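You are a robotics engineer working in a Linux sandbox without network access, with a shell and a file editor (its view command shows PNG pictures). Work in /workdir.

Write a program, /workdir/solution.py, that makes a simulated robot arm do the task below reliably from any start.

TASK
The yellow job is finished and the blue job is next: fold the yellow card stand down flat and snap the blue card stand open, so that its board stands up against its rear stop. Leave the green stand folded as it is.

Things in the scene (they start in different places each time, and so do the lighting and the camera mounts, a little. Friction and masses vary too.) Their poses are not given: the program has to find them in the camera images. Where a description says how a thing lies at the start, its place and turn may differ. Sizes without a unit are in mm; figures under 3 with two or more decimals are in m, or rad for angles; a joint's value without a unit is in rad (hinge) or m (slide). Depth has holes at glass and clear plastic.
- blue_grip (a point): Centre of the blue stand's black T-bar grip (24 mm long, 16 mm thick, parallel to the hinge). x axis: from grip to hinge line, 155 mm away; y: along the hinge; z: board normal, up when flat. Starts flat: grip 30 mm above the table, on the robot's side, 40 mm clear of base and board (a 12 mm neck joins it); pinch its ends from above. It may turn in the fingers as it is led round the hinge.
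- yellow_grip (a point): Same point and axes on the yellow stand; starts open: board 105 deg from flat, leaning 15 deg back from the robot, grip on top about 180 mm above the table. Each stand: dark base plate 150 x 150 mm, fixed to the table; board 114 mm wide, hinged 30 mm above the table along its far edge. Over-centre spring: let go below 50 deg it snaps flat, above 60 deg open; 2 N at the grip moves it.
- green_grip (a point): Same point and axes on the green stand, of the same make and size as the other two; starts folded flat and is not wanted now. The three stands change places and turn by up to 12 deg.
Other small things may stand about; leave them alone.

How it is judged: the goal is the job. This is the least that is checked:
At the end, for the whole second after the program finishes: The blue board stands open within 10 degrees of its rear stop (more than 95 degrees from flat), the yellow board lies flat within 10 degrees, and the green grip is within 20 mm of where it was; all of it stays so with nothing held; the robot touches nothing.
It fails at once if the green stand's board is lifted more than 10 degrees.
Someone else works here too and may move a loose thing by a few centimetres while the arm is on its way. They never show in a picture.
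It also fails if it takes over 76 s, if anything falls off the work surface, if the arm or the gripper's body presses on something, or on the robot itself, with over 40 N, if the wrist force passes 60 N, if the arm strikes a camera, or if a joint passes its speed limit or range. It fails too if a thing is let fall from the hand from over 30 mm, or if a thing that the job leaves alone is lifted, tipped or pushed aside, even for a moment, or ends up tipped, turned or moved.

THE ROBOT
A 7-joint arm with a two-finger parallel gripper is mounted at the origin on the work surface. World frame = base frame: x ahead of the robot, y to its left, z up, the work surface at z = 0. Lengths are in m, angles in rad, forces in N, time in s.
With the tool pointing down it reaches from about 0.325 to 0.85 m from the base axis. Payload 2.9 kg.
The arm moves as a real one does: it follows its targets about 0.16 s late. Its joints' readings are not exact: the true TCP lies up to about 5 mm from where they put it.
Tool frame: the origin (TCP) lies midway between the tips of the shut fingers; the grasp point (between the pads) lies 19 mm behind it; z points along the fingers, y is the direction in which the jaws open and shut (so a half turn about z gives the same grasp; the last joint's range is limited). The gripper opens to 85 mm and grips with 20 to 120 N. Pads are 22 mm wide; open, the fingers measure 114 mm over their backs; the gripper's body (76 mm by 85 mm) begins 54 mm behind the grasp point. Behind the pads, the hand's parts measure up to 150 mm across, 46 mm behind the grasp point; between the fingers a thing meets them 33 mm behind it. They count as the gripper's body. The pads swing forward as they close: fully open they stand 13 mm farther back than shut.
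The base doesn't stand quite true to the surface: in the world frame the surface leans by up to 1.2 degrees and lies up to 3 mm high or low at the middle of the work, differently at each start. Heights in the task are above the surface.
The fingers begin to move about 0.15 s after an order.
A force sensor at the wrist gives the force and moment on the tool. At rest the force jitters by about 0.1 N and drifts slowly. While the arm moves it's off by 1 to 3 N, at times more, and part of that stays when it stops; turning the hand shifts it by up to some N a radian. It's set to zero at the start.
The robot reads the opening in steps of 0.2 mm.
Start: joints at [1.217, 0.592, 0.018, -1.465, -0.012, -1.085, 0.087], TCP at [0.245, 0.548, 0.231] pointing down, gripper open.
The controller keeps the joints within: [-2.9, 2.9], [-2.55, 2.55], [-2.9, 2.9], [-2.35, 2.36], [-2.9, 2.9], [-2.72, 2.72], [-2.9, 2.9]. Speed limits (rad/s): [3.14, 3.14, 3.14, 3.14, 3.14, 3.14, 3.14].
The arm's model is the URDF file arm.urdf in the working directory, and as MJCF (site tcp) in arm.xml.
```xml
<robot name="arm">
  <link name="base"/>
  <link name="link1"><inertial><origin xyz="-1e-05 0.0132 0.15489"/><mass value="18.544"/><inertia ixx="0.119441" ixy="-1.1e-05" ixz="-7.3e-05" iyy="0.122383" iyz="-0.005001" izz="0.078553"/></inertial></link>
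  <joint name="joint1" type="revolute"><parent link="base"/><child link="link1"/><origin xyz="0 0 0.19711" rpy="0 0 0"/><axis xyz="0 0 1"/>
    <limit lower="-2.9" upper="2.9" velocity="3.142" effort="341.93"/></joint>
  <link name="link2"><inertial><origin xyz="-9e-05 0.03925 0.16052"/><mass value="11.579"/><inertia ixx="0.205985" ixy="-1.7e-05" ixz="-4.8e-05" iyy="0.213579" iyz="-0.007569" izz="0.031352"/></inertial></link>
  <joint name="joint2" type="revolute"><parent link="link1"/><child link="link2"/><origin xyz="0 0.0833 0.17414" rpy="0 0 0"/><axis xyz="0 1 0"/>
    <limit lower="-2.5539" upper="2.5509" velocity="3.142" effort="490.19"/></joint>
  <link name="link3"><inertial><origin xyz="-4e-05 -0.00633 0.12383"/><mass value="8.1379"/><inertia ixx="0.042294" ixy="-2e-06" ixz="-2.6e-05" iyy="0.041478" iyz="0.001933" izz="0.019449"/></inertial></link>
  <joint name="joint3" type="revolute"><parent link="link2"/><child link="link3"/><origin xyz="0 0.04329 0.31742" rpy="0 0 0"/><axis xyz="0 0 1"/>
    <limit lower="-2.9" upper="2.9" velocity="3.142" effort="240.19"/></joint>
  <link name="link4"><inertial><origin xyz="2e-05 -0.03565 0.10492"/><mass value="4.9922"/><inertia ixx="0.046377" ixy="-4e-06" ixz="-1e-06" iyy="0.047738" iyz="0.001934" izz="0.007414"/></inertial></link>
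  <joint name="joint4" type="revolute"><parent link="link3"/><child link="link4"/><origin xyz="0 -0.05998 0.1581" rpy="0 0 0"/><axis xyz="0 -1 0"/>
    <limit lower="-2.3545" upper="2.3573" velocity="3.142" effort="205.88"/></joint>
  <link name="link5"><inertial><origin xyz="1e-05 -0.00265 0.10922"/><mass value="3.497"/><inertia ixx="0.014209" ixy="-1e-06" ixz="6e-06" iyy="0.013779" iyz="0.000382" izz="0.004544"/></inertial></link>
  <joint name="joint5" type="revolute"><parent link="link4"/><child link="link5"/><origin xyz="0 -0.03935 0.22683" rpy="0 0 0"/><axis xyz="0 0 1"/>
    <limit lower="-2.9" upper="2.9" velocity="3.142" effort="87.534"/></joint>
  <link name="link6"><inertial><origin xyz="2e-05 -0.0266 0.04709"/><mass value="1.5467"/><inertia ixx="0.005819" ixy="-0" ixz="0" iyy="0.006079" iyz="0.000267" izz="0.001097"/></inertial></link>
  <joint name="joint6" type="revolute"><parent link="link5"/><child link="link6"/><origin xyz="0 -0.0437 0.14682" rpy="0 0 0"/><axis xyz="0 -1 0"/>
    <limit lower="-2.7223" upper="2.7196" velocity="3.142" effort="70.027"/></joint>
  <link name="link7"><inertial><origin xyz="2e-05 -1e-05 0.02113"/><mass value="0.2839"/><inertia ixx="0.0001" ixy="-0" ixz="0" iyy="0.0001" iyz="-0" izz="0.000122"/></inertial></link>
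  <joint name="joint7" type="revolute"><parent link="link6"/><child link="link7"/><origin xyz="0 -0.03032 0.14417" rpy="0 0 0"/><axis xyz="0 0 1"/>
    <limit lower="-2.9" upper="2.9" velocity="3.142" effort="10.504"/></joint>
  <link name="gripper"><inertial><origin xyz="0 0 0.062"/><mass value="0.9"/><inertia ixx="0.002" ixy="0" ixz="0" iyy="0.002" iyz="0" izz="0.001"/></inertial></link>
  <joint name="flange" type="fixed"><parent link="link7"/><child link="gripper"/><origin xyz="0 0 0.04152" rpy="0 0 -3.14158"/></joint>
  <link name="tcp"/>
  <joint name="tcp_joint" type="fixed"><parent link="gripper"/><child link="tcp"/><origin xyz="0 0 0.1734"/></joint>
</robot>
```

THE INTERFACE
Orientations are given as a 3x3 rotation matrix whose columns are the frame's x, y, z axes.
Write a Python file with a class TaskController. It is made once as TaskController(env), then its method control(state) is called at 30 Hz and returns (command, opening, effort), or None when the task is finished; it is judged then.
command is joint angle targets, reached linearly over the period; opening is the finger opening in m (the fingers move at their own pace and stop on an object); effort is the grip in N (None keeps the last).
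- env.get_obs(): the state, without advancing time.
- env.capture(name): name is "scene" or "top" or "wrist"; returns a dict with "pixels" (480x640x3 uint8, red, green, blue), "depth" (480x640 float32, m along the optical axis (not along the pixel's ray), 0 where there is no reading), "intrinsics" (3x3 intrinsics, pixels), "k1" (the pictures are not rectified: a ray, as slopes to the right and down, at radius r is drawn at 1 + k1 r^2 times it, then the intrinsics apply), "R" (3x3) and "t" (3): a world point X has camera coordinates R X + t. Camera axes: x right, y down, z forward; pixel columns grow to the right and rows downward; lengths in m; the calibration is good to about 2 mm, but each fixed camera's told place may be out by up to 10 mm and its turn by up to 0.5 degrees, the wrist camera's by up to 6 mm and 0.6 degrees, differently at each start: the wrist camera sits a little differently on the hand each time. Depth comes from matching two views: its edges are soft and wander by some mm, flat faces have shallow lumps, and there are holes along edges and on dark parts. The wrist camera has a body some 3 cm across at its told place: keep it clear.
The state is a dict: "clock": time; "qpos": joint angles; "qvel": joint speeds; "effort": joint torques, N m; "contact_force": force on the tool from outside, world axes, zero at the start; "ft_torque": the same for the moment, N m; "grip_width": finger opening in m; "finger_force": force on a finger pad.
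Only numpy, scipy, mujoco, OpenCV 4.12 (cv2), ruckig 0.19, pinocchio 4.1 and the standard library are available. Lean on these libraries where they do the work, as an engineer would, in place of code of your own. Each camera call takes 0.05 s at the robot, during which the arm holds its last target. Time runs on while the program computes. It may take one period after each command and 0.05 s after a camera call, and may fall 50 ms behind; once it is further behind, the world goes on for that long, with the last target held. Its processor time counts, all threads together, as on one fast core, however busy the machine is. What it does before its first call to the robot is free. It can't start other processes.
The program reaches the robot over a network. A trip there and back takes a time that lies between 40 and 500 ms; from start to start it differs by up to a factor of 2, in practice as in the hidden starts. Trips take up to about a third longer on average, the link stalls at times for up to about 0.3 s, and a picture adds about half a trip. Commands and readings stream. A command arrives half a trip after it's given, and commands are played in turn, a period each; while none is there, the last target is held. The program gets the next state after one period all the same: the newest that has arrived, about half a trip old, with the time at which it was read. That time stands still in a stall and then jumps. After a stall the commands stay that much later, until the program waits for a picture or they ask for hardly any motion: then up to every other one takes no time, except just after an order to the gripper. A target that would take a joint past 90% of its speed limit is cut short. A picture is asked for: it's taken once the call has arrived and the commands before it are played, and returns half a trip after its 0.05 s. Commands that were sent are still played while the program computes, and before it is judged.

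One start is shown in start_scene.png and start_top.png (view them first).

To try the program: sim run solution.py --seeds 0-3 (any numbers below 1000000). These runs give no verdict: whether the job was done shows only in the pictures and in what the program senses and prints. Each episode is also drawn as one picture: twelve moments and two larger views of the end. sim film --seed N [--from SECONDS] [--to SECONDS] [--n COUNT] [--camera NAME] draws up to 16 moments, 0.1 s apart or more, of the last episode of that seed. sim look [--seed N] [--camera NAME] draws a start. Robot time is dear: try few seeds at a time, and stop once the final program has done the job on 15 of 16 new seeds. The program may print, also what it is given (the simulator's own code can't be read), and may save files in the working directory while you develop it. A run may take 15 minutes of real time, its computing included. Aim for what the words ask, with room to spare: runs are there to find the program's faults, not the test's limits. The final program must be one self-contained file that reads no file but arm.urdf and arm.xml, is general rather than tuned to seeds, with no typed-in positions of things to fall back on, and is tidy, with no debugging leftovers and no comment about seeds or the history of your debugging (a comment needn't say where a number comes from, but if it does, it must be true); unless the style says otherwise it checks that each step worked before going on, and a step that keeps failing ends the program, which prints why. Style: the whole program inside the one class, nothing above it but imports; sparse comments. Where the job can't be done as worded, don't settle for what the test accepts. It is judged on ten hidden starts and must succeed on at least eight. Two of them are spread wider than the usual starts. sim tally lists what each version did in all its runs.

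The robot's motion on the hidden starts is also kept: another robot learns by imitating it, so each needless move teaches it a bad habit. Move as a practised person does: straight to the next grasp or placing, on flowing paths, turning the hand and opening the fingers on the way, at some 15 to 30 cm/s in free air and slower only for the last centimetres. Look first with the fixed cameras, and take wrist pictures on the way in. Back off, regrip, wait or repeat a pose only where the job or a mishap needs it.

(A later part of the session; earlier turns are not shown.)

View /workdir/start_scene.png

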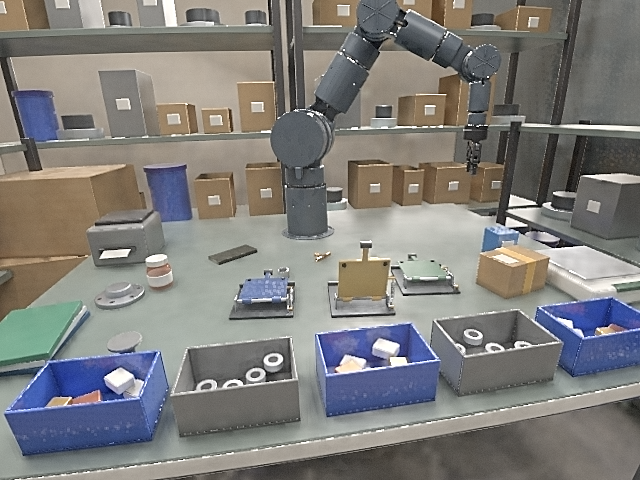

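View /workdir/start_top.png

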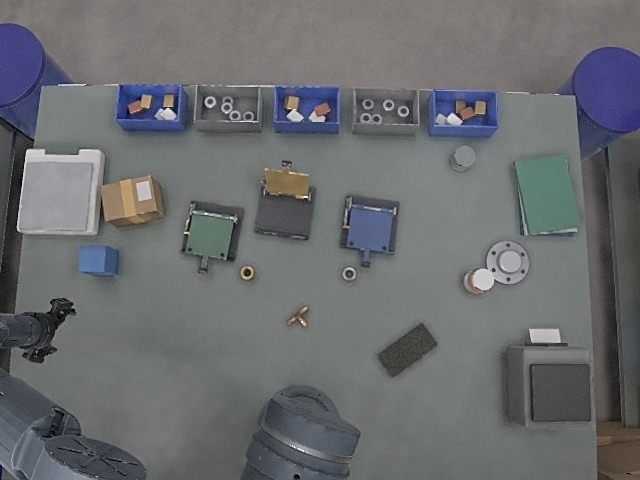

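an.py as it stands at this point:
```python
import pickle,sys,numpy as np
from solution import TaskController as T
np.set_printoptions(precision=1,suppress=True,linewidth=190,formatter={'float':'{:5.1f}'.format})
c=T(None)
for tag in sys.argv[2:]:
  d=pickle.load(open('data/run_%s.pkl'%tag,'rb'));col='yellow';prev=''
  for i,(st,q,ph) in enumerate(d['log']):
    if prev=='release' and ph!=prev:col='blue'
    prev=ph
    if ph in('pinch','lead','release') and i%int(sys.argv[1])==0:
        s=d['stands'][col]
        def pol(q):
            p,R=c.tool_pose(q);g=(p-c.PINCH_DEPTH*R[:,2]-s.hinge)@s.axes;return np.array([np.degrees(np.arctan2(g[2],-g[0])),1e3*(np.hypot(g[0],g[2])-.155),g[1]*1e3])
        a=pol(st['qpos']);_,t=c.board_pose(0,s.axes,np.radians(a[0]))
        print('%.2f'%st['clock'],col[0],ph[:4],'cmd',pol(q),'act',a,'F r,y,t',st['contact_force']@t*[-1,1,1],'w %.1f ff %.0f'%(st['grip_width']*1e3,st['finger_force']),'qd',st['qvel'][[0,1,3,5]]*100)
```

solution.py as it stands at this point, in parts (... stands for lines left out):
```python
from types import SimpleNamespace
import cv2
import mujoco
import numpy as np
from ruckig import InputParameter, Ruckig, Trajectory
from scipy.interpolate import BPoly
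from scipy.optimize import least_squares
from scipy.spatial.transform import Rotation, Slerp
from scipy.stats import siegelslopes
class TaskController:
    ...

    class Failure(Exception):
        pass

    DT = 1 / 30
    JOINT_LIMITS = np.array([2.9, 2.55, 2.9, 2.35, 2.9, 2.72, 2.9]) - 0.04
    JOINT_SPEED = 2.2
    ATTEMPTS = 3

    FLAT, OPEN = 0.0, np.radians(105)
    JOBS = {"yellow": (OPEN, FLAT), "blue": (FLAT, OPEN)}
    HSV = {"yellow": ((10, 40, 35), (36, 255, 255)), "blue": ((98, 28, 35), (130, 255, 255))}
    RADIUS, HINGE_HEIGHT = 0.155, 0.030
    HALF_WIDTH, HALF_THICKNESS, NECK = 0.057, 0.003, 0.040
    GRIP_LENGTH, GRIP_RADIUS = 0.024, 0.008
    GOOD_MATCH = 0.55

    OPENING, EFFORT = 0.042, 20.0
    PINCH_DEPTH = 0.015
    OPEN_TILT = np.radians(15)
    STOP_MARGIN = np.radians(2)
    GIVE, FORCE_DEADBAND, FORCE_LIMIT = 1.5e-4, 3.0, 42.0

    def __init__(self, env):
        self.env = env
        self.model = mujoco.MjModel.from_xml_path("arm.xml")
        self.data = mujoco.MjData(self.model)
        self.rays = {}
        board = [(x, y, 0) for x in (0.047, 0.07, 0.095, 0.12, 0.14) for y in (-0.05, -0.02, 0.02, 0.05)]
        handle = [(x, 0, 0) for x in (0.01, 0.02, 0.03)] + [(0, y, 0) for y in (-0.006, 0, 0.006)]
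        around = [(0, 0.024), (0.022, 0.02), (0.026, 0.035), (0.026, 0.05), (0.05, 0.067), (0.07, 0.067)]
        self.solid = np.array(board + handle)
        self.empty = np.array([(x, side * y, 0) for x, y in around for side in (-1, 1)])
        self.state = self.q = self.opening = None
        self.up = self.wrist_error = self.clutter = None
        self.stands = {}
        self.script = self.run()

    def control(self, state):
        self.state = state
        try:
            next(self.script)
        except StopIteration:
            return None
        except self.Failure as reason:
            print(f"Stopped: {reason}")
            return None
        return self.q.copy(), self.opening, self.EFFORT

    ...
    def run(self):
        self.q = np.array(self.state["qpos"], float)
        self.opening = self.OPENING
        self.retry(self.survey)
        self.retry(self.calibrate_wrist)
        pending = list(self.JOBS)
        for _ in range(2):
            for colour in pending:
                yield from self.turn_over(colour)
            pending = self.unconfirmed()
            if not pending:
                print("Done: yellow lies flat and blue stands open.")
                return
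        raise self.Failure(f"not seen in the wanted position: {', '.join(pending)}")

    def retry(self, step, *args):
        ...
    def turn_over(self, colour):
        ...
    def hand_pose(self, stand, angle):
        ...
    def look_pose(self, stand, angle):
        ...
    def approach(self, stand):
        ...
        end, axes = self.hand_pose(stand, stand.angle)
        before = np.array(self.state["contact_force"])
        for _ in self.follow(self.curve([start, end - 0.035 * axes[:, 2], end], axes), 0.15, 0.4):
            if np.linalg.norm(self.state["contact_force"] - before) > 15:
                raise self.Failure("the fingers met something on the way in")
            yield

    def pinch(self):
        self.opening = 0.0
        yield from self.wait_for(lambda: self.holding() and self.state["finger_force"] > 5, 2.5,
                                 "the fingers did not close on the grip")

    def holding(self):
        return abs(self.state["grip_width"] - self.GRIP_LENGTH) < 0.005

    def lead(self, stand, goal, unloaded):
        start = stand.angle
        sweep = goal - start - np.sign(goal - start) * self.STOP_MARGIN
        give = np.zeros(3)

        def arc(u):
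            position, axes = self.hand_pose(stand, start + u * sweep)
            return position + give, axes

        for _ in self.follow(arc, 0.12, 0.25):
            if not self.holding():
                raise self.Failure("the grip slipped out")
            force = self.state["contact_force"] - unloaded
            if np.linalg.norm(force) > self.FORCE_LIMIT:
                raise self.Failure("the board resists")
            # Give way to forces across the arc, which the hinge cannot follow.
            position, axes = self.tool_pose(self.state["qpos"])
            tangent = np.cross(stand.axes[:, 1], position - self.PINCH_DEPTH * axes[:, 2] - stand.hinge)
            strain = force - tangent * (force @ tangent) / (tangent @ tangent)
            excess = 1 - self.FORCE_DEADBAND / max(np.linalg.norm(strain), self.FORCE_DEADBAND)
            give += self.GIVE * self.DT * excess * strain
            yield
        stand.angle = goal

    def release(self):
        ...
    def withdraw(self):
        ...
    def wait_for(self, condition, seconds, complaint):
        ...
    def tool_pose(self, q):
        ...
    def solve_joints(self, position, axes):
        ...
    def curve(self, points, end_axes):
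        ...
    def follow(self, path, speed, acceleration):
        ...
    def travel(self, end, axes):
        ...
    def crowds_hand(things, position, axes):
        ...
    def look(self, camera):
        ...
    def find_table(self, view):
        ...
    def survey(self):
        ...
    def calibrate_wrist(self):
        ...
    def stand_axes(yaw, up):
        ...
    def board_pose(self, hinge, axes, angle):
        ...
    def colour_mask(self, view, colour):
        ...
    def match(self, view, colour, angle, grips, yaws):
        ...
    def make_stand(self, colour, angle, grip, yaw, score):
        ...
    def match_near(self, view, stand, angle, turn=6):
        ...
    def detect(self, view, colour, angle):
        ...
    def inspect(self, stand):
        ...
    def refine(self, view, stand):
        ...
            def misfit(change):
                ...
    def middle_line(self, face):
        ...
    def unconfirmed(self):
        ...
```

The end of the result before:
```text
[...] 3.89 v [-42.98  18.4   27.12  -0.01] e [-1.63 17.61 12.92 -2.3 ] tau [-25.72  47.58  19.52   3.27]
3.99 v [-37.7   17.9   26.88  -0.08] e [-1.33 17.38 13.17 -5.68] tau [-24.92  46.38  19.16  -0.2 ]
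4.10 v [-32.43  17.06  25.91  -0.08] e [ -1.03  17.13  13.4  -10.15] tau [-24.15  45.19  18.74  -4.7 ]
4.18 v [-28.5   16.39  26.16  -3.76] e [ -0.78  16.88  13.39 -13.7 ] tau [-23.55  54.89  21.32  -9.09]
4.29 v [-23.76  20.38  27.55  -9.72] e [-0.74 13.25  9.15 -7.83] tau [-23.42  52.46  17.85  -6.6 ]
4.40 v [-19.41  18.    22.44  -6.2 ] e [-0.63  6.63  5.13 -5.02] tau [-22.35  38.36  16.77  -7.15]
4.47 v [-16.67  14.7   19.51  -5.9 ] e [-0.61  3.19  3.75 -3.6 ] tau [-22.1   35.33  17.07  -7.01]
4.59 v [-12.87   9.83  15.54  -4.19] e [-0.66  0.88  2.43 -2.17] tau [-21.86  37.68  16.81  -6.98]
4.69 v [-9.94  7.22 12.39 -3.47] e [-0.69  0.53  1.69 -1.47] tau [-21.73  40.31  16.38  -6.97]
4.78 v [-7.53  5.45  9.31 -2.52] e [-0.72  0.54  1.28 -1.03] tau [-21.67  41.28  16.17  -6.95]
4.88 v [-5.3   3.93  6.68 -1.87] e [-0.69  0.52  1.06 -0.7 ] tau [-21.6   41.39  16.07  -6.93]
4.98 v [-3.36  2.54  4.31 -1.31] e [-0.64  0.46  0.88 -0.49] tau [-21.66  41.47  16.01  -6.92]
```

```bash
cd /workdir; python3 - <<'E'
s=open('solution.py').read();t=open('tail.txt').read()
a=s.replace("return self.q.copy(), self.opening, self.EFFORT","""return self.q + self.friction_lead(), self.opening, self.EFFORT

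    def friction_lead(self):
        \"\"\"A brief lead on each joint that reverses, which would otherwise stick and bend the path.\"\"\"
        heading = np.clip(self.heading + (self.q - self.last_q) / self.REVERSAL, -1, 1)
        self.boost = self.boost * np.exp(-self.DT / self.BOOST_FADE) + self.BOOST * (heading - self.heading)
        self.heading, self.last_q = heading, self.q
        return self.boost""")
a=a.replace("    ATTEMPTS = 3","    BOOST, BOOST_FADE, REVERSAL = 0.005, 0.15, 1e-4\n    ATTEMPTS = 3")
a=a.replace("        self.state = self.q = self.opening = None","        self.state = self.q = self.last_q = self.opening = None\n        self.heading, self.boost = np.zeros(7), np.zeros(7)")
a=a.replace('self.q = np.array(self.state["qpos"]','self.q = self.last_q = np.array(self.state["qpos"]')
open('ff.py','w').write(a);open('devA.py','w').write(a+t)
b=s.replace("""        self.opening = 0.0
""","""        for w in (.0245,.024,.0236,.0232):
            self.opening=w
            for _ in range(24): yield
            print(w,self.state['grip_width'],self.state['finger_force'])
""").replace('["finger_force"] > 5','["finger_force"] > -1')
open('devB.py','w').write(b+t)
E
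sim run devA.py --seeds 0; python3 an.py 4 0.48838|grep lead; sim run devB.py --seeds 0; python3 an.py 5 0.48838|grep lead
```

```text
seed 0: ran (18.08 s, 0.06 s of it while the program computed)
  peaks (forces smoothed over 0.04 s; joint_speed as a share of its limit): {'wrist_N': 31.91, 'joint_speed': 0.2}
  printed:
    yellow@105=1.00 blue@0=1.00 yellow hinge [546.  13.  28.] moved [-8.  -0.7 -9.7] yaw 16.6 18.4 score 1.00
    blue hinge [ 645. -367.   24.] moved [-4.8  3.9 -9.5] yaw -25.1 -22.7 score 1.00
    yellow@105=0.08 yellow@0=1.00 blue@0=0.19 blue@105=1.00 Done: yellow lies flat and blue stands open.
    0.48838 travel@0.0 4N, approach@3.3 4N, pinch@4.8 3N, lead@5.2 29N, release@8.2 15N, travel@8.6 6N, approach@10.3 5N, pinch@11.8 5N, lead@12.2 35N, release@15.3 13N, withdraw@15.6 6N, @16.4 5N
seed 0 drawn, picture: /workdir/pics/film_12_0.png
1 run
5.21 y lead cmd [105.0  -0.0  -0.0] act [104.9   0.8  -0.7] F r,y,t [  2.9  -2.9   0.3] w 23.4 ff 27 qd [  2.3   1.0   1.4  -1.3]
5.35 y lead cmd [104.4   0.0  -0.0] act [104.9   0.8  -0.6] F r,y,t [  0.9  -4.7   1.1] w 23.4 ff 26 qd [ -0.4  -0.1   0.1   0.1]
5.48 y lead cmd [102.4   0.0  -0.0] act [104.9   0.8  -0.6] F r,y,t [  2.2  -4.8  -0.3] w 23.4 ff 27 qd [ -0.2   0.0  -0.0  -0.0]
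5.59 y lead cmd [ 98.7   0.0  -0.0] act [104.9   0.8  -0.6] F r,y,t [  1.7  -5.0  -0.4] w 23.4 ff 27 qd [ -0.2  -0.1  -0.2  -0.0]
5.72 y lead cmd [ 93.6   0.0  -0.1] act [104.9   0.8  -0.5] F r,y,t [  8.0 -10.2   3.6] w 23.4 ff 27 qd [ -0.1  -2.6  -4.1   1.8]
5.86 y lead cmd [ 87.9   0.1  -0.2] act [103.0   0.8  -0.4] F r,y,t [  4.2 -12.6   5.5] w 23.4 ff 27 qd [ -1.9  -9.1 -11.9  -0.1]
6.01 y lead cmd [ 82.0   0.2  -0.3] act [ 98.6   0.8  -0.3] F r,y,t [  5.8 -11.4   5.5] w 23.4 ff 27 qd [ -3.7 -13.9 -17.8  -5.2]
6.14 y lead cmd [ 76.2   0.2  -0.5] act [ 93.4   0.7  -0.2] F r,y,t [  7.6  -9.9   4.8] w 23.4 ff 27 qd [ -4.1 -13.6 -20.7  -2.1]
6.26 y lead cmd [ 70.5   0.3  -0.6] act [ 88.7   0.6  -0.1] F r,y,t [ 12.6  -7.2   4.5] w 23.4 ff 28 qd [ -4.4 -11.8 -21.2  -0.2]
6.41 y lead cmd [ 64.7   0.6  -0.6] act [ 82.3   0.3   0.1] F r,y,t [ 22.5  -4.2   4.9] w 23.4 ff 29 qd [ -4.7  -9.3 -21.8  -0.6]
6.54 y lead cmd [ 58.9   0.9  -0.7] act [ 75.7  -0.1   0.3] F r,y,t [ 27.8  -5.4   4.3] w 23.4 ff 31 qd [ -5.2  -5.9 -22.9  -0.5]
6.67 y lead cmd [ 53.2   1.3  -0.7] act [ 68.8  -0.5   0.6] F r,y,t [ 23.5  -9.0   4.5] w 23.4 ff 31 qd [ -5.2  -2.4 -23.6   6.5]
6.81 y lead cmd [ 47.5   1.6  -0.9] act [ 61.9  -0.9   0.8] F r,y,t [ 21.6  -9.6   3.7] w 23.4 ff 31 qd [ -4.7   1.1 -22.5  10.8]
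6.95 y lead cmd [ 41.7   1.7  -1.0] act [ 56.5  -0.8   0.9] F r,y,t [  1.6  -8.2   3.6] w 23.4 ff 29 qd [ -3.7   0.7 -20.0  16.7]
7.07 y lead cmd [ 36.0   1.6  -1.0] act [ 52.9  -0.6   0.9] F r,y,t [ -7.7  -5.1   3.9] w 23.4 ff 28 qd [ -3.0   3.9 -19.2  16.1]
7.21 y lead cmd [ 30.2   1.4  -1.0] act [ 46.6  -0.4   1.0] F r,y,t [ -1.1  -1.4   3.7] w 23.4 ff 28 qd [ -3.5  11.7 -20.2  18.4]
7.32 y lead cmd [ 24.3   1.2  -1.0] act [ 40.7  -0.1   1.1] F r,y,t [ -2.0   2.4   3.0] w 23.4 ff 28 qd [ -3.9  18.4 -19.0  21.4]
7.46 y lead cmd [ 18.5   1.0  -1.0] act [ 33.3   0.2   1.2] F r,y,t [ -2.2   6.4   2.1] w 23.4 ff 28 qd [ -2.2  20.0 -12.8  20.3]
7.61 y lead cmd [ 12.8   0.8  -0.8] act [ 26.8   0.4   1.2] F r,y,t [ -0.6   7.0   1.5] w 23.4 ff 28 qd [ -0.2  22.3 -10.1  21.6]
7.74 y lead cmd [  8.0   0.7  -0.7] act [ 20.9   0.6   1.4] F r,y,t [  0.9   6.4   1.4] w 23.4 ff 28 qd [ -0.0  26.2  -6.9  22.1]
7.88 y lead cmd [  4.7   0.6  -0.6] act [ 15.0   0.7   1.4] F r,y,t [ -0.1   9.1   1.1] w 23.4 ff 28 qd [  0.1  28.0  -3.2  20.6]
8.00 y lead cmd [  3.1   0.6  -0.4] act [  9.9   0.9   1.4] F r,y,t [  2.0   9.4   0.2] w 23.4 ff 28 qd [  0.2  25.2   0.3  15.6]
8.14 y lead cmd [  2.8   0.6  -0.2] act [  5.5   1.0   1.4] F r,y,t [ -1.1  12.1   0.0] w 23.4 ff 28 qd [  0.2  17.0   0.6  11.3]
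12.26 b lead cmd [  0.0  -0.0  -0.0] act [  0.3  -0.4  -0.7] F r,y,t [ -4.6   0.8  -1.3] w 23.4 ff 27 qd [  1.3   1.0   0.6   0.8]
12.41 b lead cmd [  0.6  -0.0   0.0] act [  0.3  -0.4  -0.6] F r,y,t [ -3.7  -3.1   0.2] w 23.4 ff 28 qd [  1.0  -0.4  -0.5   0.3]
12.53 b lead cmd [  2.7   0.0   0.0] act [  0.3  -0.4  -0.6] F r,y,t [ -4.1  -3.0  -0.6] w 23.4 ff 27 qd [  0.6   0.1  -0.1   0.1]
12.66 b lead cmd [  6.3   0.0   0.0] act [  0.3  -0.4  -0.6] F r,y,t [ -6.2  -3.0   1.3] w 23.4 ff 28 qd [  0.2  -0.3  -1.3   1.9]
12.81 b lead cmd [ 11.5  -0.0  -0.0] act [  0.9  -0.3  -0.6] F r,y,t [-13.0  -4.0  -3.7] w 23.4 ff 27 qd [ -0.0  -8.4  -3.9  -0.6]
12.93 b lead cmd [ 17.3  -0.1  -0.0] act [  3.4  -0.3  -0.6] F r,y,t [-10.3  -4.1  -4.4] w 23.4 ff 27 qd [  0.1 -14.5  -6.2  -1.1]
13.07 b lead cmd [ 23.2  -0.2  -0.0] act [  7.8  -0.3  -0.6] F r,y,t [ -6.0  -4.8  -4.2] w 23.4 ff 27 qd [ -1.0 -20.2  -2.4  -9.2]
13.20 b lead cmd [ 29.1  -0.2  -0.0] act [ 14.5  -0.3  -0.7] F r,y,t [ -5.0  -2.9  -2.4] w 23.4 ff 27 qd [ -0.6 -23.1   0.2 -10.1]
13.33 b lead cmd [ 34.9  -0.2  -0.1] act [ 21.1  -0.1  -0.7] F r,y,t [ -9.6  -3.3  -2.0] w 23.4 ff 27 qd [ -0.2 -17.7   6.0 -12.4]
13.47 b lead cmd [ 40.8  -0.2  -0.1] act [ 27.1   0.0  -0.8] F r,y,t [ -8.5  -3.8  -1.3] w 23.4 ff 27 qd [ -0.2 -13.0  10.5 -13.7]
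13.60 b lead cmd [ 46.6  -0.2  -0.1] act [ 32.8   0.2  -0.8] F r,y,t [ -8.4  -3.9  -1.3] w 23.4 ff 27 qd [  0.1  -9.9  14.1 -14.2]
13.73 b lead cmd [ 52.5  -0.3  -0.1] act [ 38.5   0.3  -1.0] F r,y,t [ -5.8  -2.7  -0.2] w 23.4 ff 27 qd [  0.1  -7.0  17.5 -14.3]
13.86 b lead cmd [ 58.3  -0.2  -0.1] act [ 43.9   0.4  -1.1] F r,y,t [ -2.4  -1.2  -0.1] w 23.4 ff 27 qd [  0.2  -4.2  20.2 -14.1]
13.99 b lead cmd [ 64.1  -0.2  -0.1] act [ 49.6   0.4  -1.3] F r,y,t [  5.8   2.2   1.4] w 23.4 ff 28 qd [  0.8   0.1  23.3 -15.0]
14.12 b lead cmd [ 69.9  -0.0  -0.0] act [ 55.5   0.4  -1.3] F r,y,t [  1.3   0.0   1.0] w 23.4 ff 27 qd [  1.1   0.3  25.9  -8.7]
14.27 b lead cmd [ 75.8  -0.1  -0.0] act [ 63.2   1.0  -1.4] F r,y,t [-30.2  -6.2   3.1] w 23.4 ff 23 qd [  0.9   2.9  27.2  -6.4]
14.38 b lead cmd [ 81.6  -0.6  -0.1] act [ 68.2   2.0  -1.5] F r,y,t [-32.3  -6.8   3.6] w 23.4 ff 22 qd [  0.8   7.1  27.0 -13.0]
14.54 b lead cmd [ 87.5  -1.0  -0.2] act [ 74.4   2.8  -1.6] F r,y,t [-24.1  -5.9   3.4] w 23.4 ff 23 qd [  1.1  10.3  29.9  -9.8]
14.68 b lead cmd [ 93.3  -1.3  -0.2] act [ 80.0   3.2  -1.8] F r,y,t [-16.2  -4.9   3.5] w 23.4 ff 23 qd [  1.2  12.6  30.3  -6.9]
14.80 b lead cmd [ 98.2  -1.4  -0.3] act [ 85.5   3.4  -1.9] F r,y,t [ -5.3  -4.7   3.3] w 23.4 ff 24 qd [  1.4  15.7  32.4  -4.6]
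14.93 b lead cmd [101.4  -1.4  -0.3] act [ 91.0   3.4  -2.1] F r,y,t [ -2.4  -5.0   3.8] w 23.4 ff 25 qd [  1.1  16.3  30.2  -3.1]
15.07 b lead cmd [103.1  -1.3  -0.3] act [ 96.8   3.3  -2.2] F r,y,t [  6.5  -4.9   3.3] w 23.4 ff 25 qd [  1.2  15.9  25.9   0.3]
15.21 b lead cmd [103.4  -1.2  -0.3] act [101.1   3.0  -2.3] F r,y,t [ 11.6  -5.8   3.8] w 23.4 ff 26 qd [  0.5  10.5  16.1   0.0]
seed 0: ran (23.55 s)
  peaks (forces smoothed over 0.04 s; joint_speed as a share of its limit): {'wrist_N': 32.69, 'joint_speed': 0.2}
  printed:
    yellow@105=1.00 blue@0=1.00 yellow hinge [546.  13.  29.] moved [-7.9 -0.7 -9.4] yaw 16.6 18.5 score 1.00
    0.0245 0.02449 0.8858237788081169
    0.024 0.024025 2.646576315164566
    0.0236 0.02387 10.105919390916824
    0.0232 0.02356 19.46787714958191
    blue hinge [ 645. -367.   24.] moved [-4.5  4.3 -9.1] yaw -25.1 -22.5 score 1.00
    0.0245 0.02449 0.0
    0.024 0.024025 0.8881925884634256
    0.0236 0.02387 10.010437667369843
    0.0232 0.02356 19.500702023506165
    yellow@105=0.12 yellow@0=1.00 blue@0=0.23 blue@105=1.00 Done: yellow lies flat and blue stands open.
    0.48838 travel@0.0 4N, approach@3.2 4N, pinch@4.7 10N, lead@8.0 34N, release@11.0 17N, travel@11.3 5N, approach@13.1 5N, pinch@14.5 6N, lead@17.7 34N, release@20.7 7N, withdraw@21.1 5N, @22.0 5N
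seed 0 drawn, picture: /workdir/pics/film_13_0.png
1 run
7.96 y lead cmd [105.0   0.0   0.0] act [105.1   0.3  -0.6] F r,y,t [  5.6  -7.2  -1.8] w 23.6 ff 19 qd [ -0.0   0.1   0.0  -0.0]
8.12 y lead cmd [104.4   0.1  -0.1] act [105.1   0.3  -0.6] F r,y,t [  5.5  -7.1  -1.7] w 23.6 ff 19 qd [ -0.1  -0.1   0.0  -0.0]
8.28 y lead cmd [101.6   0.1  -0.1] act [105.1   0.3  -0.6] F r,y,t [  5.5  -7.1  -1.5] w 23.6 ff 19 qd [  0.0  -0.1   0.0   0.0]
8.46 y lead cmd [ 96.3   0.2  -0.2] act [105.1   0.3  -0.6] F r,y,t [  5.6  -7.1  -1.6] w 23.6 ff 19 qd [ -0.0   0.1   0.0  -0.0]
8.62 y lead cmd [ 89.3   0.2  -0.3] act [104.6   0.2  -0.5] F r,y,t [  7.7 -11.9   4.7] w 23.6 ff 20 qd [ -0.6  -7.4  -9.6   0.6]
8.79 y lead cmd [ 82.1   0.3  -0.5] act [100.2   0.2  -0.1] F r,y,t [  3.5 -20.3   5.0] w 23.6 ff 20 qd [ -3.5 -13.8 -18.8  -0.5]
8.95 y lead cmd [ 74.8   0.4  -0.9] act [ 94.2   0.1  -0.0] F r,y,t [  7.6 -16.7   3.4] w 23.6 ff 20 qd [ -4.4 -13.7 -20.6  -3.5]
9.11 y lead cmd [ 67.6   0.5  -1.1] act [ 87.7  -0.3   0.1] F r,y,t [ 17.5 -11.7   4.0] w 23.6 ff 22 qd [ -4.6 -11.1 -21.1  -0.2]
9.28 y lead cmd [ 60.4   1.0  -1.3] act [ 79.8  -1.1   0.3] F r,y,t [ 31.2  -8.2   4.5] w 23.6 ff 24 qd [ -5.0  -7.4 -22.4  -0.7]
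9.45 y lead cmd [ 53.3   1.6  -1.5] act [ 70.6  -2.2   0.7] F r,y,t [ 28.9 -12.0   4.0] w 23.6 ff 24 qd [ -5.5  -2.3 -23.7   3.2]
9.62 y lead cmd [ 46.2   2.0  -1.7] act [ 62.4  -2.9   1.0] F r,y,t [ 24.5 -11.5   4.2] w 23.6 ff 25 qd [ -4.6   1.1 -22.2  10.9]
9.79 y lead cmd [ 39.0   2.1  -1.8] act [ 56.3  -2.9   1.1] F r,y,t [  2.6  -8.8   3.1] w 23.6 ff 22 qd [ -3.4   0.6 -19.0  15.9]
9.96 y lead cmd [ 31.8   1.9  -1.9] act [ 50.2  -2.6   1.2] F r,y,t [  0.3  -3.7   2.8] w 23.6 ff 22 qd [ -4.0   9.0 -20.1  15.1]
10.11 y lead cmd [ 24.5   1.6  -1.9] act [ 41.8  -1.9   1.2] F r,y,t [ -6.9   3.6   2.0] w 23.6 ff 22 qd [ -5.1  16.3 -20.1  20.5]
10.28 y lead cmd [ 17.3   1.2  -1.8] act [ 33.0  -1.3   1.4] F r,y,t [ -1.1   5.8   1.6] w 23.6 ff 22 qd [ -1.8  19.8 -13.3  20.5]
10.46 y lead cmd [ 10.4   0.9  -1.6] act [ 25.0  -0.8   1.6] F r,y,t [  1.4   6.4   1.1] w 23.6 ff 22 qd [ -0.4  24.3  -9.4  22.0]
10.62 y lead cmd [  5.6   0.8  -1.5] act [ 17.4  -0.4   1.7] F r,y,t [  2.6   6.8   1.0] w 23.6 ff 22 qd [  0.0  27.8  -4.9  21.3]
10.80 y lead cmd [  3.3   0.7  -1.3] act [ 10.0   0.1   1.7] F r,y,t [  1.5  12.3  -0.1] w 23.6 ff 22 qd [  0.2  25.1  -0.5  16.3]
10.93 y lead cmd [  3.0   0.8  -0.9] act [  5.8   0.4   1.7] F r,y,t [ -1.4  14.6  -0.8] w 23.6 ff 22 qd [ -0.2  17.4   0.5  11.3]
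17.83 b lead cmd [  0.4  -0.0  -0.0] act [ -0.1   0.4  -0.6] F r,y,t [ -3.2  -2.5   2.5] w 23.6 ff 20 qd [ -0.0  -0.0   0.0   0.1]
18.01 b lead cmd [  2.7   0.0   0.0] act [ -0.1   0.4  -0.6] F r,y,t [ -3.4  -2.6   2.8] w 23.6 ff 19 qd [ -0.0  -0.0   0.0  -0.0]
18.18 b lead cmd [  7.5   0.0   0.0] act [ -0.1   0.4  -0.6] F r,y,t [ -6.9  -3.0   3.5] w 23.6 ff 20 qd [  0.1  -0.5  -1.3   1.9]
18.33 b lead cmd [ 14.4  -0.1  -0.0] act [  0.6   0.5  -0.6] F r,y,t [-15.3  -5.2  -3.9] w 23.6 ff 20 qd [  0.2 -10.7  -5.0  -1.0]
18.52 b lead cmd [ 21.8  -0.2  -0.1] act [  5.8   0.4  -0.7] F r,y,t [ -3.8  -1.0  -3.4] w 23.6 ff 20 qd [ -0.8 -19.2  -6.6  -2.6]
18.68 b lead cmd [ 29.1  -0.2  -0.0] act [ 11.9   0.2  -0.7] F r,y,t [ -2.2   0.5  -2.5] w 23.6 ff 20 qd [ -0.8 -16.4  -0.1  -7.6]
18.82 b lead cmd [ 36.4  -0.2  -0.0] act [ 18.2   0.2  -0.7] F r,y,t [ -9.3  -0.3  -1.9] w 23.6 ff 19 qd [ -0.5 -19.3   1.2  -7.8]
19.00 b lead cmd [ 43.7  -0.3  -0.0] act [ 26.2   0.5  -0.8] F r,y,t [-12.8  -2.9  -0.9] w 23.6 ff 19 qd [ -0.1 -14.1   9.3 -12.8]
19.18 b lead cmd [ 51.1  -0.4  -0.0] act [ 33.9   0.7  -1.0] F r,y,t [-11.7  -2.1   0.0] w 23.6 ff 19 qd [  0.0  -9.3  14.3 -13.8]
19.36 b lead cmd [ 58.4  -0.5  -0.0] act [ 41.1   0.9  -1.1] F r,y,t [-10.4  -0.6  -0.3] w 23.6 ff 19 qd [  0.0  -5.1  18.6 -14.8]
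19.51 b lead cmd [ 65.7  -0.5   0.0] act [ 47.6   0.9  -1.3] F r,y,t [ -2.3   2.2   1.4] w 23.6 ff 20 qd [  0.2  -1.6  25.7 -16.8]
19.67 b lead cmd [ 73.0  -0.4   0.1] act [ 55.1   0.6  -1.6] F r,y,t [ -0.9   5.7   1.0] w 23.6 ff 20 qd [  0.2   0.6  25.3  -9.7]
19.85 b lead cmd [ 80.3  -0.6   0.3] act [ 64.6   1.9  -1.8] F r,y,t [-33.9   2.2   3.1] w 23.6 ff 18 qd [ -0.3   1.9  26.6  -9.6]
20.01 b lead cmd [ 87.7  -1.1   0.4] act [ 71.0   3.8  -2.1] F r,y,t [-24.1   6.4   3.0] w 23.6 ff 18 qd [  0.3   8.8  28.8 -11.7]
20.18 b lead cmd [ 94.8  -1.3   0.6] act [ 78.2   4.2  -2.4] F r,y,t [-14.3   6.6   3.6] w 23.6 ff 18 qd [  1.3  12.4  30.9  -7.7]
20.35 b lead cmd [100.1  -1.4   0.8] act [ 85.4   4.3  -2.6] F r,y,t [ -8.6   6.6   3.6] w 23.6 ff 19 qd [  1.5  15.4  31.5  -5.0]
20.52 b lead cmd [103.0  -1.5   0.9] act [ 92.4   4.2  -2.8] F r,y,t [ -4.7   6.0   3.7] w 23.6 ff 19 qd [  1.1  16.1  28.6  -2.3]
20.68 b lead cmd [103.6  -1.5   1.1] act [ 98.1   3.9  -3.0] F r,y,t [ -2.3   5.3   4.7] w 23.6 ff 19 qd [  0.5  12.1  19.5  -0.4]
```

```bash
cd /workdir; python3 - <<'E'
s=open('ff.py').read()
a=s.index("    def pinch");b=s.index("    def lead")
s=s[:a]+'''    def pinch(self):
        # A light pinch lets the grip turn and slide before it strains the hinge.
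        self.opening = self.GRIP_LENGTH - self.SQUEEZE
        yield from self.wait_for(lambda: self.holding(6), 2.5, "the fingers did not close on the grip")

    def holding(self, force):
        return self.state["finger_force"] > force and abs(self.state["grip_width"] - self.GRIP_LENGTH) < 0.004

'''+s[b:]
s=s.replace("if not self.holding():","if not self.holding(2):").replace("    PINCH_DEPTH = 0.015","    PINCH_DEPTH, SQUEEZE = 0.016, 0.0005")
open('solution.py','w').write(s)
E
cat solution.py tail.txt > dev.py; sim run dev.py --seeds 0;python3 an.py 6 0.48838; sim run dev.py --seeds 2-5
```

```text
seed 0: ran (18.05 s)
  peaks (forces smoothed over 0.04 s; joint_speed as a share of its limit): {'wrist_N': 21.32, 'joint_speed': 0.2}
  printed:
    yellow@105=1.00 blue@0=1.00 yellow hinge [547.  13.  29.] moved [-7.9 -0.8 -9.4] yaw 16.6 18.6 score 1.00
    blue hinge [ 645. -367.   24.] moved [-5.1  4.1 -9.1] yaw -25.1 -22.6 score 1.00
    yellow@105=0.08 yellow@0=1.00 blue@0=0.19 blue@105=1.00 Done: yellow lies flat and blue stands open.
    0.48838 travel@0.0 4N, approach@3.2 4N, pinch@4.7 3N, lead@5.2 20N, release@8.2 20N, travel@8.5 6N, approach@10.3 5N, pinch@11.8 5N, lead@12.2 23N, release@15.2 13N, withdraw@15.6 6N, @16.4 5N
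seed 0 drawn, picture: /workdir/pics/film_14_0.png
1 run
4.83 y pinc cmd [105.0   0.0   0.0] act [104.4   1.3   0.1] F r,y,t [  0.6  -2.0   1.4] w 42.0 ff 0 qd [  0.5   5.1   0.2   6.2]
4.99 y pinc cmd [105.0   0.0   0.0] act [104.9   0.7  -0.1] F r,y,t [  1.3  -2.3   1.3] w 42.0 ff 0 qd [  0.0  -0.3   0.0   1.0]
5.22 y lead cmd [104.9  -0.0  -0.0] act [105.0   0.8  -0.5] F r,y,t [  1.6  -6.7  -0.6] w 23.7 ff 13 qd [  0.3  -0.4  -0.5   0.2]
5.42 y lead cmd [103.0  -0.0  -0.0] act [105.0   0.8  -0.6] F r,y,t [  0.6  -4.8   0.7] w 23.7 ff 13 qd [ -0.0  -0.1  -0.1   0.1]
5.61 y lead cmd [ 97.6  -0.0  -0.0] act [105.0   0.8  -0.5] F r,y,t [  1.5  -5.9  -0.3] w 23.7 ff 13 qd [ -0.3  -0.1  -0.1  -0.0]
5.83 y lead cmd [ 89.3   0.1  -0.1] act [103.3   0.7  -0.4] F r,y,t [  5.6 -12.1   4.4] w 23.7 ff 13 qd [ -1.8  -8.1 -10.8  -0.2]
6.03 y lead cmd [ 80.6   0.2  -0.3] act [ 97.3   0.5  -0.2] F r,y,t [  6.5 -10.6   4.3] w 23.7 ff 13 qd [ -3.7 -13.7 -18.9  -3.7]
6.23 y lead cmd [ 71.9   0.3  -0.5] act [ 88.9   0.2   0.1] F r,y,t [ 10.0  -7.5   3.6] w 23.7 ff 14 qd [ -4.4 -11.9 -21.4  -0.1]
6.42 y lead cmd [ 63.2   0.5  -0.6] act [ 80.7  -0.4   0.3] F r,y,t [ 16.3  -4.8   3.4] w 23.7 ff 15 qd [ -4.9  -8.5 -22.3  -0.3]
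6.62 y lead cmd [ 54.6   0.8  -0.7] act [ 69.9  -1.1   0.8] F r,y,t [ 11.0 -10.2   2.9] w 23.7 ff 15 qd [ -5.4  -2.7 -23.2   4.5]
6.82 y lead cmd [ 45.9   1.0  -0.8] act [ 60.9  -1.5   1.1] F r,y,t [  8.8  -9.3   2.7] w 23.7 ff 15 qd [ -4.3   0.4 -21.5  13.2]
7.03 y lead cmd [ 37.2   0.9  -0.9] act [ 53.4  -1.0   1.3] F r,y,t [-11.5  -5.6   2.8] w 23.7 ff 13 qd [ -3.3   2.2 -19.0  16.2]
7.22 y lead cmd [ 28.5   0.7  -1.0] act [ 44.8  -0.5   1.5] F r,y,t [  0.3  -0.5   2.5] w 23.7 ff 14 qd [ -4.2  14.7 -20.9  19.8]
7.42 y lead cmd [ 19.7   0.5  -0.9] act [ 34.3  -0.0   1.6] F r,y,t [  1.2   6.0   1.0] w 23.7 ff 14 qd [ -2.7  20.7 -14.4  21.4]
7.62 y lead cmd [ 11.2   0.4  -0.7] act [ 24.9   0.3   1.8] F r,y,t [  1.8   6.9   0.0] w 23.7 ff 14 qd [  0.2  23.7  -9.5  22.4]
7.82 y lead cmd [  5.1   0.4  -0.5] act [ 16.4   0.6   1.9] F r,y,t [  1.5   8.4   0.1] w 23.7 ff 14 qd [  0.1  27.6  -4.5  21.4]
8.03 y lead cmd [  2.6   0.4  -0.2] act [  7.8   0.9   1.8] F r,y,t [ -0.4  15.9  -1.1] w 23.7 ff 14 qd [  0.3  22.4   0.4  14.7]
8.22 y rele cmd [  2.5   0.4   0.1] act [  3.2   1.1   1.8] F r,y,t [ -4.7  17.8  -1.0] w 23.7 ff 14 qd [  0.0  10.4   0.6   7.2]
8.43 y rele cmd [  2.5   0.4   0.1] act [  1.8   1.3   1.8] F r,y,t [ -8.1  18.0  -1.2] w 23.7 ff 14 qd [  0.1   0.1  -1.6   3.1]
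11.88 b pinc cmd [  0.0  -0.0  -0.0] act [  0.6   0.5   0.3] F r,y,t [ -3.7  -2.7  -0.4] w 42.0 ff 0 qd [ -0.1   4.2  -0.2   5.6]
12.04 b pinc cmd [  0.0  -0.0  -0.0] act [  0.2  -0.4   0.1] F r,y,t [ -3.8  -2.4   0.2] w 42.0 ff 0 qd [  0.1  -0.3   0.2   0.7]
12.27 b lead cmd [  0.1  -0.0  -0.0] act [  0.2  -0.4  -0.5] F r,y,t [ -3.9  -4.3   0.6] w 23.7 ff 13 qd [  2.0   0.2   0.2  -0.1]
12.47 b lead cmd [  2.0   0.0   0.0] act [  0.2  -0.4  -0.6] F r,y,t [ -3.9  -2.2   0.4] w 23.7 ff 13 qd [  0.1  -0.1  -0.0   0.1]
12.67 b lead cmd [  7.5   0.0   0.0] act [  0.2  -0.4  -0.5] F r,y,t [ -7.7  -4.2   0.3] w 23.7 ff 13 qd [ -0.1  -0.5  -1.4   1.8]
12.87 b lead cmd [ 15.9  -0.1  -0.0] act [  2.5  -0.3  -0.5] F r,y,t [-10.0  -5.1  -3.1] w 23.7 ff 12 qd [ -0.3 -12.4  -5.8  -0.6]
13.07 b lead cmd [ 24.7  -0.1  -0.0] act [  9.1  -0.2  -0.6] F r,y,t [ -5.4  -3.5  -2.9] w 23.7 ff 12 qd [ -1.9 -22.9  -0.9 -12.5]
13.28 b lead cmd [ 33.5  -0.1  -0.0] act [ 19.6  -0.0  -0.6] F r,y,t [ -8.0  -3.5  -2.0] w 23.7 ff 12 qd [ -0.2 -18.9   3.6 -10.3]
13.47 b lead cmd [ 42.2  -0.1  -0.1] act [ 28.2   0.3  -0.7] F r,y,t [ -5.8  -4.2  -0.2] w 23.7 ff 12 qd [ -0.1 -12.2  11.2 -13.8]
13.68 b lead cmd [ 51.0  -0.1  -0.1] act [ 37.1   0.5  -0.9] F r,y,t [ -3.2  -3.0   0.8] w 23.7 ff 12 qd [  0.1  -7.8  16.6 -14.1]
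13.86 b lead cmd [ 59.7  -0.1  -0.1] act [ 45.0   0.5  -1.1] F r,y,t [  1.5  -0.7   0.9] w 23.7 ff 13 qd [  0.1  -3.7  20.9 -13.5]
14.07 b lead cmd [ 68.4   0.1   0.0] act [ 54.4   0.2  -1.3] F r,y,t [  3.5   0.2   2.2] w 23.7 ff 13 qd [  0.9   0.2  25.1  -9.5]
14.28 b lead cmd [ 77.2  -0.0  -0.0] act [ 64.9   2.0  -1.4] F r,y,t [-21.7  -5.6   4.1] w 23.7 ff 11 qd [  1.1   3.0  27.2 -11.4]
14.47 b lead cmd [ 85.9  -0.4  -0.1] act [ 72.7   3.9  -1.6] F r,y,t [-14.9  -5.4   4.1] w 23.7 ff 11 qd [  0.9   9.3  29.3 -10.1]
14.68 b lead cmd [ 94.5  -0.6  -0.1] act [ 81.8   4.6  -1.9] F r,y,t [ -6.0  -4.8   3.8] w 23.7 ff 12 qd [  1.5  13.6  30.3  -6.3]
14.88 b lead cmd [100.5  -0.6  -0.2] act [ 90.2   4.4  -2.1] F r,y,t [  2.9  -5.9   4.4] w 23.7 ff 13 qd [  1.0  16.5  30.5  -3.6]
15.07 b lead cmd [103.0  -0.5  -0.2] act [ 97.9   3.8  -2.3] F r,y,t [ 11.1  -6.5   4.3] w 23.7 ff 14 qd [  0.9  14.6  23.1   0.0]
15.28 b rele cmd [103.2  -0.3  -0.3] act [102.4   3.4  -2.4] F r,y,t [  9.9  -6.9   4.9] w 23.7 ff 14 qd [  0.2   6.5   9.8  -0.2]
15.46 b rele cmd [103.2  -0.3  -0.3] act [103.6   3.3  -2.5] F r,y,t [  8.6  -6.4   4.7] w 23.7 ff 13 qd [  0.1   0.7   1.3  -0.7]
seed 2: ran (18.14 s, 0.07 s of it while the program computed)
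  peaks (forces smoothed over 0.04 s; joint_speed as a share of its limit): {'wrist_N': 19.18, 'joint_speed': 0.23}
  printed:
    yellow@105=1.00 blue@0=1.00 yellow hinge [610. 121.  27.] moved [ -7.8  -1.4 -13. ] yaw 15.0 14.6 score 1.00
    blue hinge [509. 390.  32.] moved [-14.7  -1.1 -11.1] yaw 5.4 6.2 score 1.00
    yellow@105=0.08 yellow@0=1.00 blue@0=0.27 blue@105=1.00 Done: yellow lies flat and blue stands open.
    0.47977 travel@0.0 2N, approach@3.1 2N, pinch@4.7 4N, lead@5.1 16N, release@8.1 10N, travel@8.5 3N, approach@10.4 1N, pinch@11.9 1N, lead@12.3 20N, release@15.3 11N, withdraw@15.7 2N, @16.6 1N
seed 3: ran (19.17 s, 0.07 s of it while the program computed)
  peaks (forces smoothed over 0.04 s; joint_speed as a share of its limit): {'wrist_N': 21.38, 'joint_speed': 0.22}
  printed:
    yellow@105=1.00 blue@0=1.00 yellow hinge [ 544. -266.   22.] moved [-2.1  8.1 -6.5] yaw -21.4 -19.9 score 1.00
    blue hinge [677. -57.  27.] moved [-7.8 14.5 -4.6] yaw -0.6 0.4 score 1.00
    yellow@105=0.08 yellow@0=1.00 blue@0=0.23 blue@105=1.00 Done: yellow lies flat and blue stands open.
    0.46889 travel@0.0 2N, approach@4.2 2N, pinch@5.8 1N, lead@6.2 21N, release@9.2 8N, travel@9.6 3N, approach@11.1 1N, pinch@12.5 7N, lead@13.0 22N, release@16.0 12N, withdraw@16.6 2N, @17.4 2N
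seed 4: ran (18.68 s, 0.07 s of it while the program computed)
  peaks (forces smoothed over 0.04 s; joint_speed as a share of its limit): {'wrist_N': 27.53, 'joint_speed': 0.24}
  printed:
    yellow@105=1.00 blue@0=1.00 yellow hinge [590. -29.  26.] moved [ 6.5 -0.3  4.3] yaw 11.3 11.3 score 1.00
    blue hinge [642. 170.  25.] moved [-0.4 -0.8  4.8] yaw -0.9 -1.4 score 1.00
    yellow@105=0.08 yellow@0=1.00 blue@0=0.27 blue@105=1.00 Done: yellow lies flat and blue stands open.
    0.45385 travel@0.0 3N, approach@3.5 2N, pinch@5.0 11N, lead@5.7 28N, release@8.7 18N, travel@9.2 3N, approach@10.8 3N, pinch@12.3 3N, lead@12.8 21N, release@15.8 11N, withdraw@16.2 3N, @17.0 2N
seed 5: stopped at 8.46 s: the force at the wrist passed 60 N (8.46 s, 0.09 s of it while the program computed)
  peaks (forces smoothed over 0.04 s; joint_speed as a share of its limit): {'wrist_N': 61.62, 'joint_speed': 0.25}
  printed:
    yellow@105=1.00 blue@0=1.00 yellow hinge [552. 394.  31.] moved [-0.8  0.6  1. ] yaw 0.9 1.6 score 1.00
seed 2 drawn, picture: /workdir/pics/film_18_2.png
seed 3 drawn, picture: /workdir/pics/film_18_3.png
seed 4 drawn, picture: /workdir/pics/film_18_4.png
seed 5 drawn, picture: /workdir/pics/film_18_5.png
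4 run
```

View /workdir/pics/film_18_5.png

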